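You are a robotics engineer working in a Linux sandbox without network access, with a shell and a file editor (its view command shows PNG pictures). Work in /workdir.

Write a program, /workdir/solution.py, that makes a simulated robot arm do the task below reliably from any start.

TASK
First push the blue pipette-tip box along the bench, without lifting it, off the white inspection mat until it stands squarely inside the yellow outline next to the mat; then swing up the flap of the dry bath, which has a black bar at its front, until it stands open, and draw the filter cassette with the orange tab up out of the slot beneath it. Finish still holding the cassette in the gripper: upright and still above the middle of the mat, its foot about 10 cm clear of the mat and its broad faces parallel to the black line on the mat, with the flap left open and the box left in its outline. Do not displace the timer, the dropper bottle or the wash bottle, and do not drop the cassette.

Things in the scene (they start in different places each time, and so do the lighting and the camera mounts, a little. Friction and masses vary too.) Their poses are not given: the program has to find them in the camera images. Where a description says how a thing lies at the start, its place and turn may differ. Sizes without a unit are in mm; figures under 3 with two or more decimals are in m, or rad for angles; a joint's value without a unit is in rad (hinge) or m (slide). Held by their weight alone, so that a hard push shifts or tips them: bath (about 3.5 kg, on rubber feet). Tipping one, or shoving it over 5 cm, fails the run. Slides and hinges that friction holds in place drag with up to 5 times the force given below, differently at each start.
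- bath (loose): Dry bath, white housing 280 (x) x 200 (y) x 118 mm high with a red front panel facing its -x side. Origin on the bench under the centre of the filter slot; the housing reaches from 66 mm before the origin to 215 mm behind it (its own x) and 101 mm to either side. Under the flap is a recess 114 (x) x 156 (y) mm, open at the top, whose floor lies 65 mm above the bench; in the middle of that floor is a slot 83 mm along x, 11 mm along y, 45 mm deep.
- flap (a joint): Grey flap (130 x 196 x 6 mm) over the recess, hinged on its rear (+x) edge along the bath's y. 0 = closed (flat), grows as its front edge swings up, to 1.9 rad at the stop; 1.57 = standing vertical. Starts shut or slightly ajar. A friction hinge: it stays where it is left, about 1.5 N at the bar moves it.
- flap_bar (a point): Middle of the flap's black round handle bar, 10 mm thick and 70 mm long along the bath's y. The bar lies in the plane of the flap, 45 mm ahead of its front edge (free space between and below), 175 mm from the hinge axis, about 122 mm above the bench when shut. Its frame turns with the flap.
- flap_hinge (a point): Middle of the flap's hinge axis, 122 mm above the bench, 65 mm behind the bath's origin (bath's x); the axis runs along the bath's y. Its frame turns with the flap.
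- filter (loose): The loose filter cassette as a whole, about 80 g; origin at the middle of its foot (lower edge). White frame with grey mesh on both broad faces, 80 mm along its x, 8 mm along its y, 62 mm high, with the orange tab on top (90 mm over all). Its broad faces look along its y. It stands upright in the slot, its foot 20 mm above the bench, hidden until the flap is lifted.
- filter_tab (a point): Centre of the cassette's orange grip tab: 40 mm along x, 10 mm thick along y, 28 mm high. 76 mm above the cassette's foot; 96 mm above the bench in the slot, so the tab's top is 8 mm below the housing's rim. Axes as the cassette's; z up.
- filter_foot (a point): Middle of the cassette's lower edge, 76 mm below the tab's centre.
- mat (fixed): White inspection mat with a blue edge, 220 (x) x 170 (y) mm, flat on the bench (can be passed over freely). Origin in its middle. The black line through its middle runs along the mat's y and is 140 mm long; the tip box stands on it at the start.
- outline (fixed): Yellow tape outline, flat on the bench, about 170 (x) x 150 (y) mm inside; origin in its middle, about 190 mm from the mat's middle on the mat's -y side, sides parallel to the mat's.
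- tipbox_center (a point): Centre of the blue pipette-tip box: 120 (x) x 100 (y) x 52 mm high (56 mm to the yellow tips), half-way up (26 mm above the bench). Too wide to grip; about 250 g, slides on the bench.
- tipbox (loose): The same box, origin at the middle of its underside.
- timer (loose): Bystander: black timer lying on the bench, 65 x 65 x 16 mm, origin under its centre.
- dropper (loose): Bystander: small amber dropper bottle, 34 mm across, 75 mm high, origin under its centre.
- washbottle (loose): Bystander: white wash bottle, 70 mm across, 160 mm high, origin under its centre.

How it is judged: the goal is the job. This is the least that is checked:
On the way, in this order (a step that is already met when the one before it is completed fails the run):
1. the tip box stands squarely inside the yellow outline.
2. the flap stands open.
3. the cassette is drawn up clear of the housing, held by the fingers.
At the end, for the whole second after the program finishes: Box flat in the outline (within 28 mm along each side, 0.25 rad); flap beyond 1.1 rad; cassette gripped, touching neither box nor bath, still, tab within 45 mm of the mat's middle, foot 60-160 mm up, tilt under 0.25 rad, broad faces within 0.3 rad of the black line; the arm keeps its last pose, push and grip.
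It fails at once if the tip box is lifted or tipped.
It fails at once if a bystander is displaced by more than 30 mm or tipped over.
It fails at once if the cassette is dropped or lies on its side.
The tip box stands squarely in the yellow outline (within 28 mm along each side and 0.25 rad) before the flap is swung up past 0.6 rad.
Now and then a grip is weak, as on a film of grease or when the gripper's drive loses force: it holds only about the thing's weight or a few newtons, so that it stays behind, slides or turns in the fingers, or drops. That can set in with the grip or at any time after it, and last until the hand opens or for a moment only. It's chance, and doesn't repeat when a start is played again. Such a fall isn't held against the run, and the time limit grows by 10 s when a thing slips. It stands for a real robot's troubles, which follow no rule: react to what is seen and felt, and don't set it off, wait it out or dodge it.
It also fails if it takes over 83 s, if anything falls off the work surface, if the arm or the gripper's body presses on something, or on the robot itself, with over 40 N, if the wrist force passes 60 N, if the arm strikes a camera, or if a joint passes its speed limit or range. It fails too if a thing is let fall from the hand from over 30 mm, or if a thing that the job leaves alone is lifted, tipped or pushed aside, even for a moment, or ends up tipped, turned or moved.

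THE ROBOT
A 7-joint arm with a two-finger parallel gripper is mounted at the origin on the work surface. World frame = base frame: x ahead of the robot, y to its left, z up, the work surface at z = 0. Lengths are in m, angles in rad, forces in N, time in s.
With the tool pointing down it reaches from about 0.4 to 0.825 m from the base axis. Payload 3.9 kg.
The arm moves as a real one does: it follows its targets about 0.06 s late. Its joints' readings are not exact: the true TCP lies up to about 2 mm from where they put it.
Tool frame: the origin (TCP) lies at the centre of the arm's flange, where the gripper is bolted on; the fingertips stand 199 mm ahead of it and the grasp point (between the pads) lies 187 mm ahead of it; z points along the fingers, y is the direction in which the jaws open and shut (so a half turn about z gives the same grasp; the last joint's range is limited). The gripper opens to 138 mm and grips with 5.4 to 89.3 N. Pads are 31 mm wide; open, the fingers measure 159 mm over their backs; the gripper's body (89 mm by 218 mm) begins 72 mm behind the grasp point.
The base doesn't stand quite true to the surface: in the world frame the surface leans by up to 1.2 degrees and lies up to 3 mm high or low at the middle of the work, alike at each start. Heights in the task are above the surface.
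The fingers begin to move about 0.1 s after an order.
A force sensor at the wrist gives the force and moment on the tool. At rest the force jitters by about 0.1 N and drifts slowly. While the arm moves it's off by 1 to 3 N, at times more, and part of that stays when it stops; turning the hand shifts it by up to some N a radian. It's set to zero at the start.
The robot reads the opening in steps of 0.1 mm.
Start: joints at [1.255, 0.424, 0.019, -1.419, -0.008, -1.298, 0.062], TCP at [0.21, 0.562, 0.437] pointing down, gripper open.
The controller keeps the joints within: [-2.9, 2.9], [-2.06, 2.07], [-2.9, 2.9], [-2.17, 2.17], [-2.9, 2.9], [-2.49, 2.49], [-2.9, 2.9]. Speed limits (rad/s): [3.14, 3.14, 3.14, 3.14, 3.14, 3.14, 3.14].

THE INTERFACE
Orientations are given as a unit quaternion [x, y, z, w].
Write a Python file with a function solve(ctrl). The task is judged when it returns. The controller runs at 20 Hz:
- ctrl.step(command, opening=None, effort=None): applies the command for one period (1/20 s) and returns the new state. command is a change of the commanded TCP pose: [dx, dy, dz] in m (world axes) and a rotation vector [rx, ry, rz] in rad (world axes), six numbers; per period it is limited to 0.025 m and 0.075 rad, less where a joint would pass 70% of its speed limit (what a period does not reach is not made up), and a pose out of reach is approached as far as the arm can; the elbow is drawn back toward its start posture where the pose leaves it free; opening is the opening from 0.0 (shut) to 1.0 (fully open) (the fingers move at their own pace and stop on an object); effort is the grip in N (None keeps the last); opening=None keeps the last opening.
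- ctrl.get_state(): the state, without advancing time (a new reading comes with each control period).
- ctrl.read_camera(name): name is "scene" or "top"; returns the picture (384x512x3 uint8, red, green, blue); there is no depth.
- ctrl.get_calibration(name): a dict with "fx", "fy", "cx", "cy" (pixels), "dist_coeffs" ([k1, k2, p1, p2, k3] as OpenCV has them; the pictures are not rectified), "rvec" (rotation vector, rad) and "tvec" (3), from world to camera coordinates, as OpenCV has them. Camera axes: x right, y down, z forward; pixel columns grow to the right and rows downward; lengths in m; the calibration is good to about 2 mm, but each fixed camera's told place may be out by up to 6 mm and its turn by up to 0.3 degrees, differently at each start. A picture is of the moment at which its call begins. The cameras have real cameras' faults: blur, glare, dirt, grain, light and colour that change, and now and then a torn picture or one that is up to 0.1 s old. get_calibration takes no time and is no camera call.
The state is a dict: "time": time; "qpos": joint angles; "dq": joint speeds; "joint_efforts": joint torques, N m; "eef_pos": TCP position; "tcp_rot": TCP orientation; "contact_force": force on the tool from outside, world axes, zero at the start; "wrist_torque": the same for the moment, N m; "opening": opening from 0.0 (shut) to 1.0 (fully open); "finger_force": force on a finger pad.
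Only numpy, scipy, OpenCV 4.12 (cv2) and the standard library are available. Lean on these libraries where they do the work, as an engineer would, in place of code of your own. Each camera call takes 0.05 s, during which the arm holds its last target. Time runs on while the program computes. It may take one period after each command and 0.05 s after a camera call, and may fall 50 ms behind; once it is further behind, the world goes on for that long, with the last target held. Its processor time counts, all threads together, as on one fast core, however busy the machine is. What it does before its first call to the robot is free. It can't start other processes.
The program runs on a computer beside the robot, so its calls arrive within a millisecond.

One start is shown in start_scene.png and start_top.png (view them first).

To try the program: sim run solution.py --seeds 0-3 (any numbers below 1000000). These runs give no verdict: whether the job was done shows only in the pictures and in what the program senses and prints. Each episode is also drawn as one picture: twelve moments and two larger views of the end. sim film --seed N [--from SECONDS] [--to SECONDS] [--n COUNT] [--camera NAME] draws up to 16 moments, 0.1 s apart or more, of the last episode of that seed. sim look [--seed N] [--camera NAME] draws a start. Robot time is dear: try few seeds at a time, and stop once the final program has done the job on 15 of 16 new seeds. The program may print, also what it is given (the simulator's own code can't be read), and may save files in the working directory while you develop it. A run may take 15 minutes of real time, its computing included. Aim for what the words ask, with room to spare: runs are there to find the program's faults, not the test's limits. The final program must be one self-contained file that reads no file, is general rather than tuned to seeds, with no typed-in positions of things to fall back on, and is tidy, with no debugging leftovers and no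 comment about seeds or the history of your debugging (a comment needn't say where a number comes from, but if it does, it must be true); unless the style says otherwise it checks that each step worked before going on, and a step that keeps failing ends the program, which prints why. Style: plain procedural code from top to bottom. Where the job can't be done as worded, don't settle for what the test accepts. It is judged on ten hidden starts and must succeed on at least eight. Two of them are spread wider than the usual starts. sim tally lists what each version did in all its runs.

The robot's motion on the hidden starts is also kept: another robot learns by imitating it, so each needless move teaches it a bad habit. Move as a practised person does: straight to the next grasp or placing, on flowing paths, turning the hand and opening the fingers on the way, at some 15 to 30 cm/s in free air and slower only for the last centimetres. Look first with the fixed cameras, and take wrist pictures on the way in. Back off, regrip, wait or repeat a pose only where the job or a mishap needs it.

View /workdir/start_scene.png

View /workdir/start_top.png

```bash
cd /workdir; ls -la; sim --help; nproc; python3 -c "import cv2,scipy,numpy;print(cv2.__version__,scipy.__version__,numpy.__version__)"; python3 -c "import matplotlib"
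```

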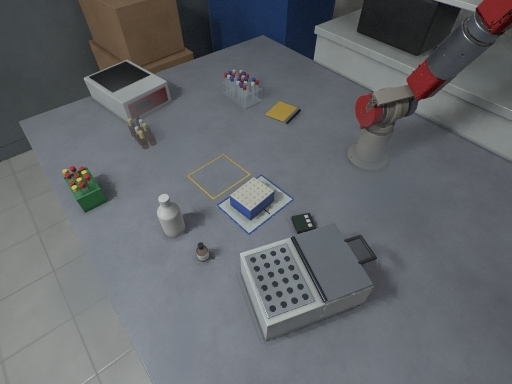

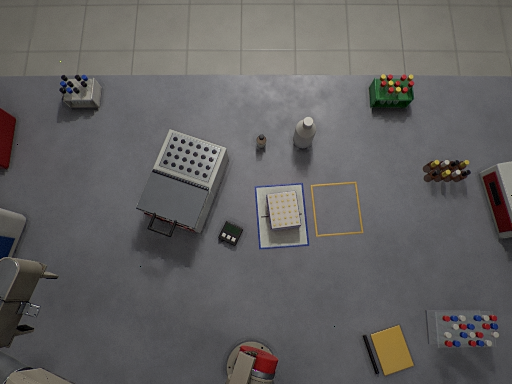

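```text
total 500
drwxr-xr-x  3 agent agent   4096 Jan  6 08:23 .
drwxr-xr-x 23 root  root    4096 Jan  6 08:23 ..
drwxr-xr-x  2 agent agent   4096 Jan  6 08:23 pics
-rw-r--r--  1 agent agent 235351 Jan  1  1970 start_scene.png
-rw-r--r--  1 agent agent 262041 Jan  1  1970 start_top.png
usage: sim [-h] {run,look,film,tally} ...

positional arguments:
  {run,look,film,tally}

options:
  -h, --help            show this help message and exit
4
4.12.0 1.16.1 2.3.5
Traceback (most recent call last):
  File "<string>", line 1, in <module>
    import matplotlib
ModuleNotFoundError: No module named 'matplotlib'
```

```bash
cd /workdir; sim run --help; sim look --help; sim film --help; sim tally --help; ls pics
python3 -c "
import cv2
a=cv2.imread('start_top.png')[100:280,120:380];b=cv2.imread('start_scene.png')[140:350,140:400]
cv2.imwrite('z1.png',cv2.resize(a,None,fx=5,fy=5,interpolation=cv2.INTER_CUBIC));cv2.imwrite('z2.png',cv2.resize(b,None,fx=5,fy=5,interpolation=cv2.INTER_CUBIC))"
```

View /workdir/z1.png

View /workdir/z2.png

```text
usage: sim run [-h] [--seeds SEEDS] [--film] program

positional arguments:
  program

options:
  -h, --help     show this help message and exit
  --seeds SEEDS
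  --film
usage: sim look [-h] [--seed SEED] [--camera CAMERA]

options:
  -h, --help       show this help message and exit
  --seed SEED
  --camera CAMERA
usage: sim film [-h] [--seed SEED] [--from START] [--to STOP] [--n N]
                [--camera CAMERA]

options:
  -h, --help       show this help message and exit
  --seed SEED
  --from START
  --to STOP
  --n N
  --camera CAMERA
usage: sim tally [-h] [program]

positional arguments:
  program

options:
  -h, --help  show this help message and exit
```

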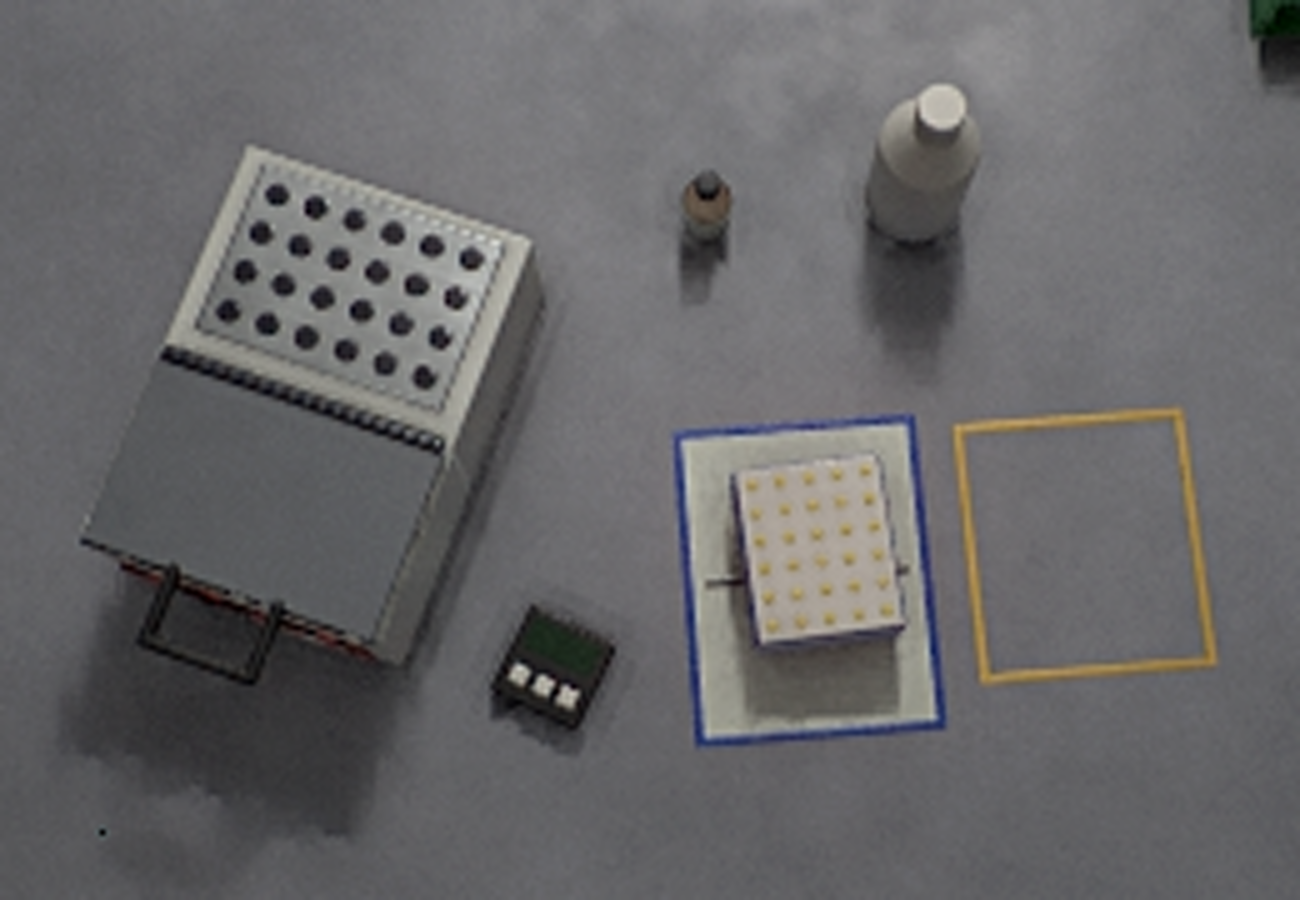

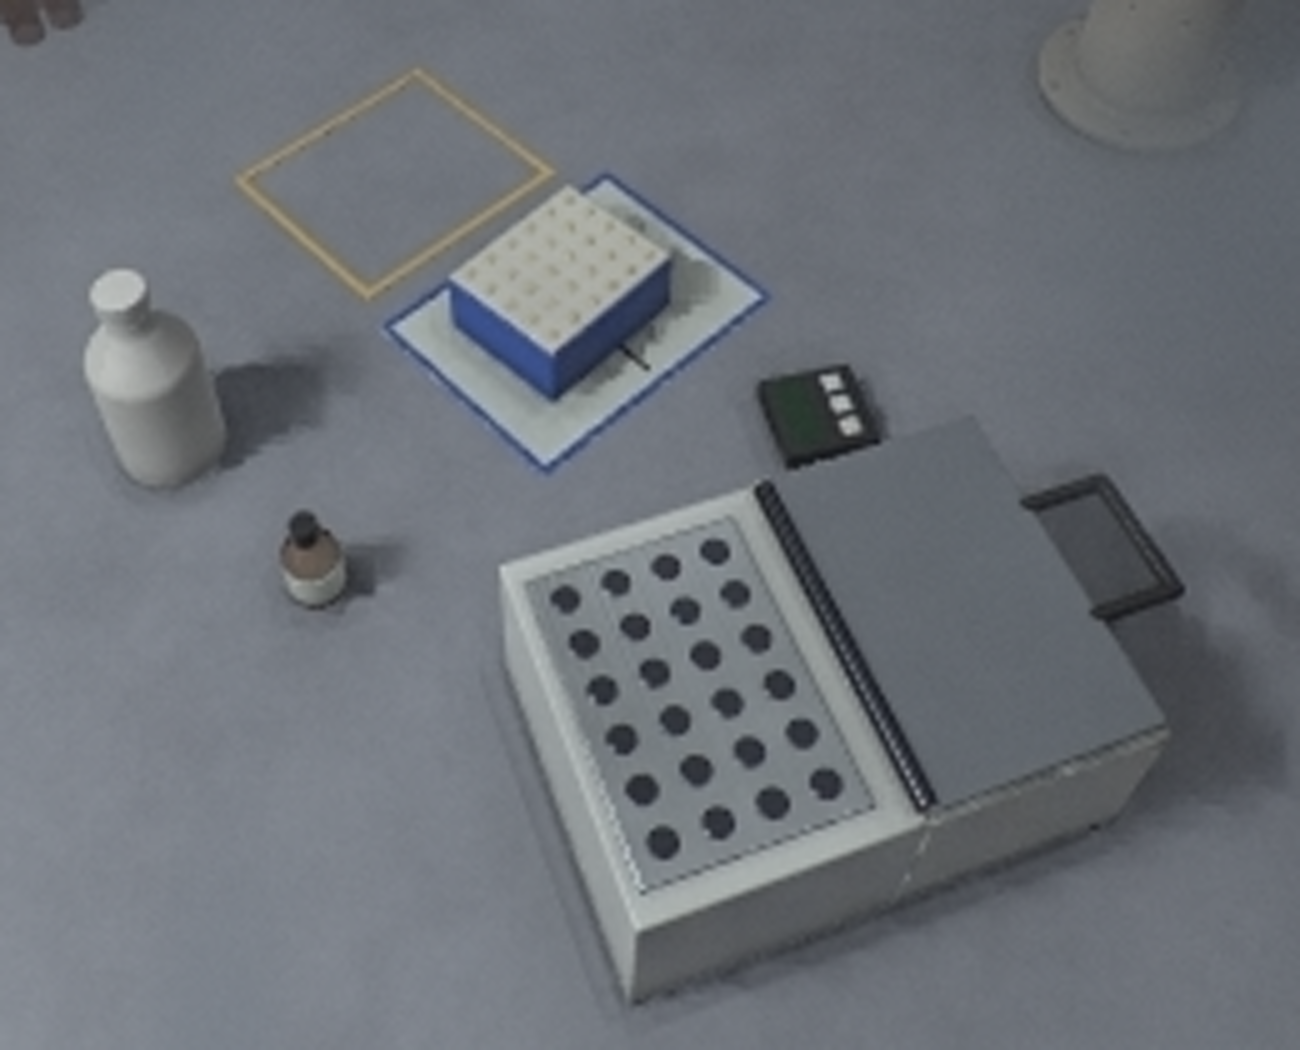

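```bash
cd /workdir; mkdir -p data; cat > probe.py <<'E'
import numpy as np, pickle, time, os
def solve(ctrl):
    d={'state':ctrl.get_state()}
    for n in ('top','scene'):
        d[n]=[ctrl.read_camera(n) for _ in range(3)]
        d['cal_'+n]=ctrl.get_calibration(n)
    f='data/p_%d.pkl'%time.time_ns()
    pickle.dump(d,open(f,'wb'))
    print(f,d['state'],d['cal_top'],d['cal_scene'])
E
time sim run probe.py --seeds 0-3; ls data pics
```

```text
seed 0: ran (1.6 s)
  peaks (forces smoothed over 0.04 s; joint_speed as a share of its limit): {'wrist_N': 0.62, 'joint_speed': 0.01}
  printed:
    data/p_1799223886513590292.pkl {'time': 0.0, 'qpos': array([ 1.24984293,  0.43389115,  0.02604088, -1.42054743, -0.0053007 ,
           -1.29490196,  0.06326099]), 'dq': array([ 0.0010758 , -0.01065709,  0.00137919,  0.01302638,  0.00446085,
            0.0231991 , -0.00302244]), 'joint_efforts': array([-2.68927793e-01, -2.88857196e+01, -9.93692598e-01,  2.01966477e+01,
           -8.33963286e-01, -2.00918619e-01,  1.25646935e-02]), 'eef_pos': array([0.210333  , 0.56451182, 0.43069509]), 'tcp_rot': array([ 8.22004386e-01,  5.69460928e-01, -4.79967069e-03,  6.17053562e-05]), 'contact_force': array([0., 0., 0.]), 'wrist_torque': array([-0.00264676, -0.00171202, -0.00398115]), 'finger_force': 0.0, 'opening': 1.0002762029364733} {'fx': 370.49066666666664, 'fy': 370.3306666666667, 'cx': 255.6653333333333, 'cy': 195.94799999999998, 'dist_coeffs': array([-7.390e-03, -5.318e-02, -5.800e-04,  2.000e-05,  3.621e-02]), 'rvec': array([ 2.06496427, -2.11980132,  0.22699609]), 'tvec': array([-0.01633945,  0.5530081 ,  1.15255087])} {'fx': 306.67199999999997, 'fy': 306.416, 'cx': 252.32399999999998, 'cy': 198.348, 'dist_coeffs': array([0., 0., 0., 0., 0.]), 'rvec': array([ 0.96167503,  2.62353921, -0.84604217]), 'tvec': array([ 0.40999336, -0.20573591,  1.24233404])}
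seed 1: ran (1.6 s)
  peaks (forces smoothed over 0.04 s; joint_speed as a share of its limit): {'wrist_N': 0.62, 'joint_speed': 0.01}
  printed:
    data/p_1799223886475132785.pkl {'time': 0.0, 'qpos': array([ 1.24984418,  0.43389229,  0.02603914, -1.42054867, -0.00530034,
           -1.29489866,  0.06325853]), 'dq': array([ 0.00138695, -0.00986688,  0.00543875,  0.01486713,  0.00472794,
            0.02158399, -0.00241284]), 'joint_efforts': array([-2.68101296e-01, -2.88795696e+01, -9.90736106e-01,  2.02039685e+01,
           -8.28485013e-01, -1.98556618e-01,  1.24684022e-02]), 'eef_pos': array([0.21033308, 0.56451207, 0.43069397]), 'tcp_rot': array([ 8.22003810e-01,  5.69461764e-01, -4.79920733e-03,  6.15626705e-05]), 'contact_force': array([0., 0., 0.]), 'wrist_torque': array([ 0.00392863, -0.00898854,  0.00265935]), 'finger_force': 0.0, 'opening': 1.0002762029364733} {'fx': 370.49066666666664, 'fy': 370.3306666666667, 'cx': 255.6653333333333, 'cy': 195.94799999999998, 'dist_coeffs': array([-7.390e-03, -5.318e-02, -5.800e-04,  2.000e-05,  3.621e-02]), 'rvec': array([ 2.04292038, -2.13004052,  0.22832849]), 'tvec': array([0.00554227, 0.54724546, 1.17424071])} {'fx': 306.67199999999997, 'fy': 306.416, 'cx': 252.32399999999998, 'cy': 198.348, 'dist_coeffs': array([0., 0., 0., 0., 0.]), 'rvec': array([ 1.01120213,  2.59427522, -0.84222943]), 'tvec': array([ 0.39460455, -0.22543145,  1.21295965])}
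seed 2: ran (1.6 s)
  peaks (forces smoothed over 0.04 s; joint_speed as a share of its limit): {'wrist_N': 0.62, 'joint_speed': 0.01}
  printed:
    data/p_1799223886363639715.pkl {'time': 0.0, 'qpos': array([ 1.24984586,  0.43389233,  0.02603994, -1.42054755, -0.0053017 ,
           -1.29489766,  0.06325936]), 'dq': array([ 0.00452999, -0.00901792,  0.00441653,  0.01147515,  0.00446527,
            0.02049829, -0.00307057]), 'joint_efforts': array([-2.69038740e-01, -2.88852146e+01, -9.99927651e-01,  2.01965806e+01,
           -8.32278449e-01, -2.00501232e-01,  5.91258050e-03]), 'eef_pos': array([0.21033212, 0.56451298, 0.4306944 ]), 'tcp_rot': array([ 8.22003262e-01,  5.69462564e-01, -4.79808705e-03,  6.13010702e-05]), 'contact_force': array([0., 0., 0.]), 'wrist_torque': array([ 0.00098941,  0.00516183, -0.00281133]), 'finger_force': 0.0, 'opening': 1.0002762029364733} {'fx': 370.49066666666664, 'fy': 370.3306666666667, 'cx': 255.6653333333333, 'cy': 195.94799999999998, 'dist_coeffs': array([-7.390e-03, -5.318e-02, -5.800e-04,  2.000e-05,  3.621e-02]), 'rvec': array([ 1.98842625, -2.19973614,  0.24411445]), 'tvec': array([0.02491208, 0.55484176, 1.18037911])} {'fx': 306.67199999999997, 'fy': 306.416, 'cx': 252.32399999999998, 'cy': 198.348, 'dist_coeffs': array([0., 0., 0., 0., 0.]), 'rvec': array([ 0.98645273,  2.61208796, -0.88465605]), 'tvec': array([ 0.42766727, -0.21286872,  1.24113921])}
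seed 3: ran (1.6 s)
  peaks (forces smoothed over 0.04 s; joint_speed as a share of its limit): {'wrist_N': 0.62, 'joint_speed': 0.01}
  printed:
    data/p_1799223886231783001.pkl {'time': 0.0, 'qpos': array([ 1.24984465,  0.43389211,  0.0260387 , -1.42054769, -0.00529867,
           -1.29489932,  0.06325975]), 'dq': array([ 0.00341931, -0.00859797,  0.00272148,  0.01197057,  0.0034344 ,
            0.01867422, -0.00334805]), 'joint_efforts': array([-2.62794966e-01, -2.88825883e+01, -9.96716844e-01,  2.01909642e+01,
           -8.32438336e-01, -1.96931663e-01,  1.37519173e-02]), 'eef_pos': array([0.21033281, 0.56451224, 0.43069441]), 'tcp_rot': array([ 8.22004272e-01,  5.69461095e-01, -4.79945105e-03,  6.08532257e-05]), 'contact_force': array([0., 0., 0.]), 'wrist_torque': array([-0.00261468, -0.00363487, -0.00555835]), 'finger_force': 0.0, 'opening': 1.0002762029364733} {'fx': 370.49066666666664, 'fy': 370.3306666666667, 'cx': 255.6653333333333, 'cy': 195.94799999999998, 'dist_coeffs': array([-7.390e-03, -5.318e-02, -5.800e-04,  2.000e-05,  3.621e-02]), 'rvec': array([ 2.12537785, -2.08112314,  0.19210265]), 'tvec': array([-0.01515063,  0.53359164,  1.19239326])} {'fx': 306.67199999999997, 'fy': 306.416, 'cx': 252.32399999999998, 'cy': 198.348, 'dist_coeffs': array([0., 0., 0., 0., 0.]), 'rvec': array([ 0.99044059,  2.61187796, -0.86174834]), 'tvec': array([ 0.4255168 , -0.21639961,  1.23689923])}
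4 run
data:
p_1799223886231783001.pkl
p_1799223886363639715.pkl
p_1799223886475132785.pkl
p_1799223886513590292.pkl

pics:

real	0m5.203s
user	0m0.030s
sys	0m0.000s
```

```bash
cd /workdir; rm data/*; cat > probe.py <<'E'
import numpy as np, pickle, time, os
def solve(ctrl):
    d={'state':ctrl.get_state()}
    for n in ('top','scene'):
        d[n]=[ctrl.read_camera(n) for _ in range(3)]
        d['cal_'+n]=ctrl.get_calibration(n)
    f='data/p_%d.pkl'%time.time_ns()
    pickle.dump(d,open(f,'wb'))
    print(f)
E
sim run probe.py --seeds 0-23 > out.txt; python3 - <<'E'
import re,os,pickle,cv2,numpy as np
t=open('out.txt').read()
for s,f in re.findall(r'seed (\d+):.*?(data/p_\d+.pkl)',t,re.S): os.rename(f,f'data/s{s}.pkl')
for n in('top','scene'):
  for k in range(2):
    ims=[pickle.load(open(f'data/s{s}.pkl','rb'))[n][0][...,::-1] for s in range(12*k,12*k+12)]
    cv2.imwrite(f'm_{n}{k}.png',np.vstack([np.hstack(ims[i*4:i*4+4]) for i in range(3)]))
E
ls pics
```

View /workdir/m_top0.png

View /workdir/m_top1.png

View /workdir/m_scene0.png

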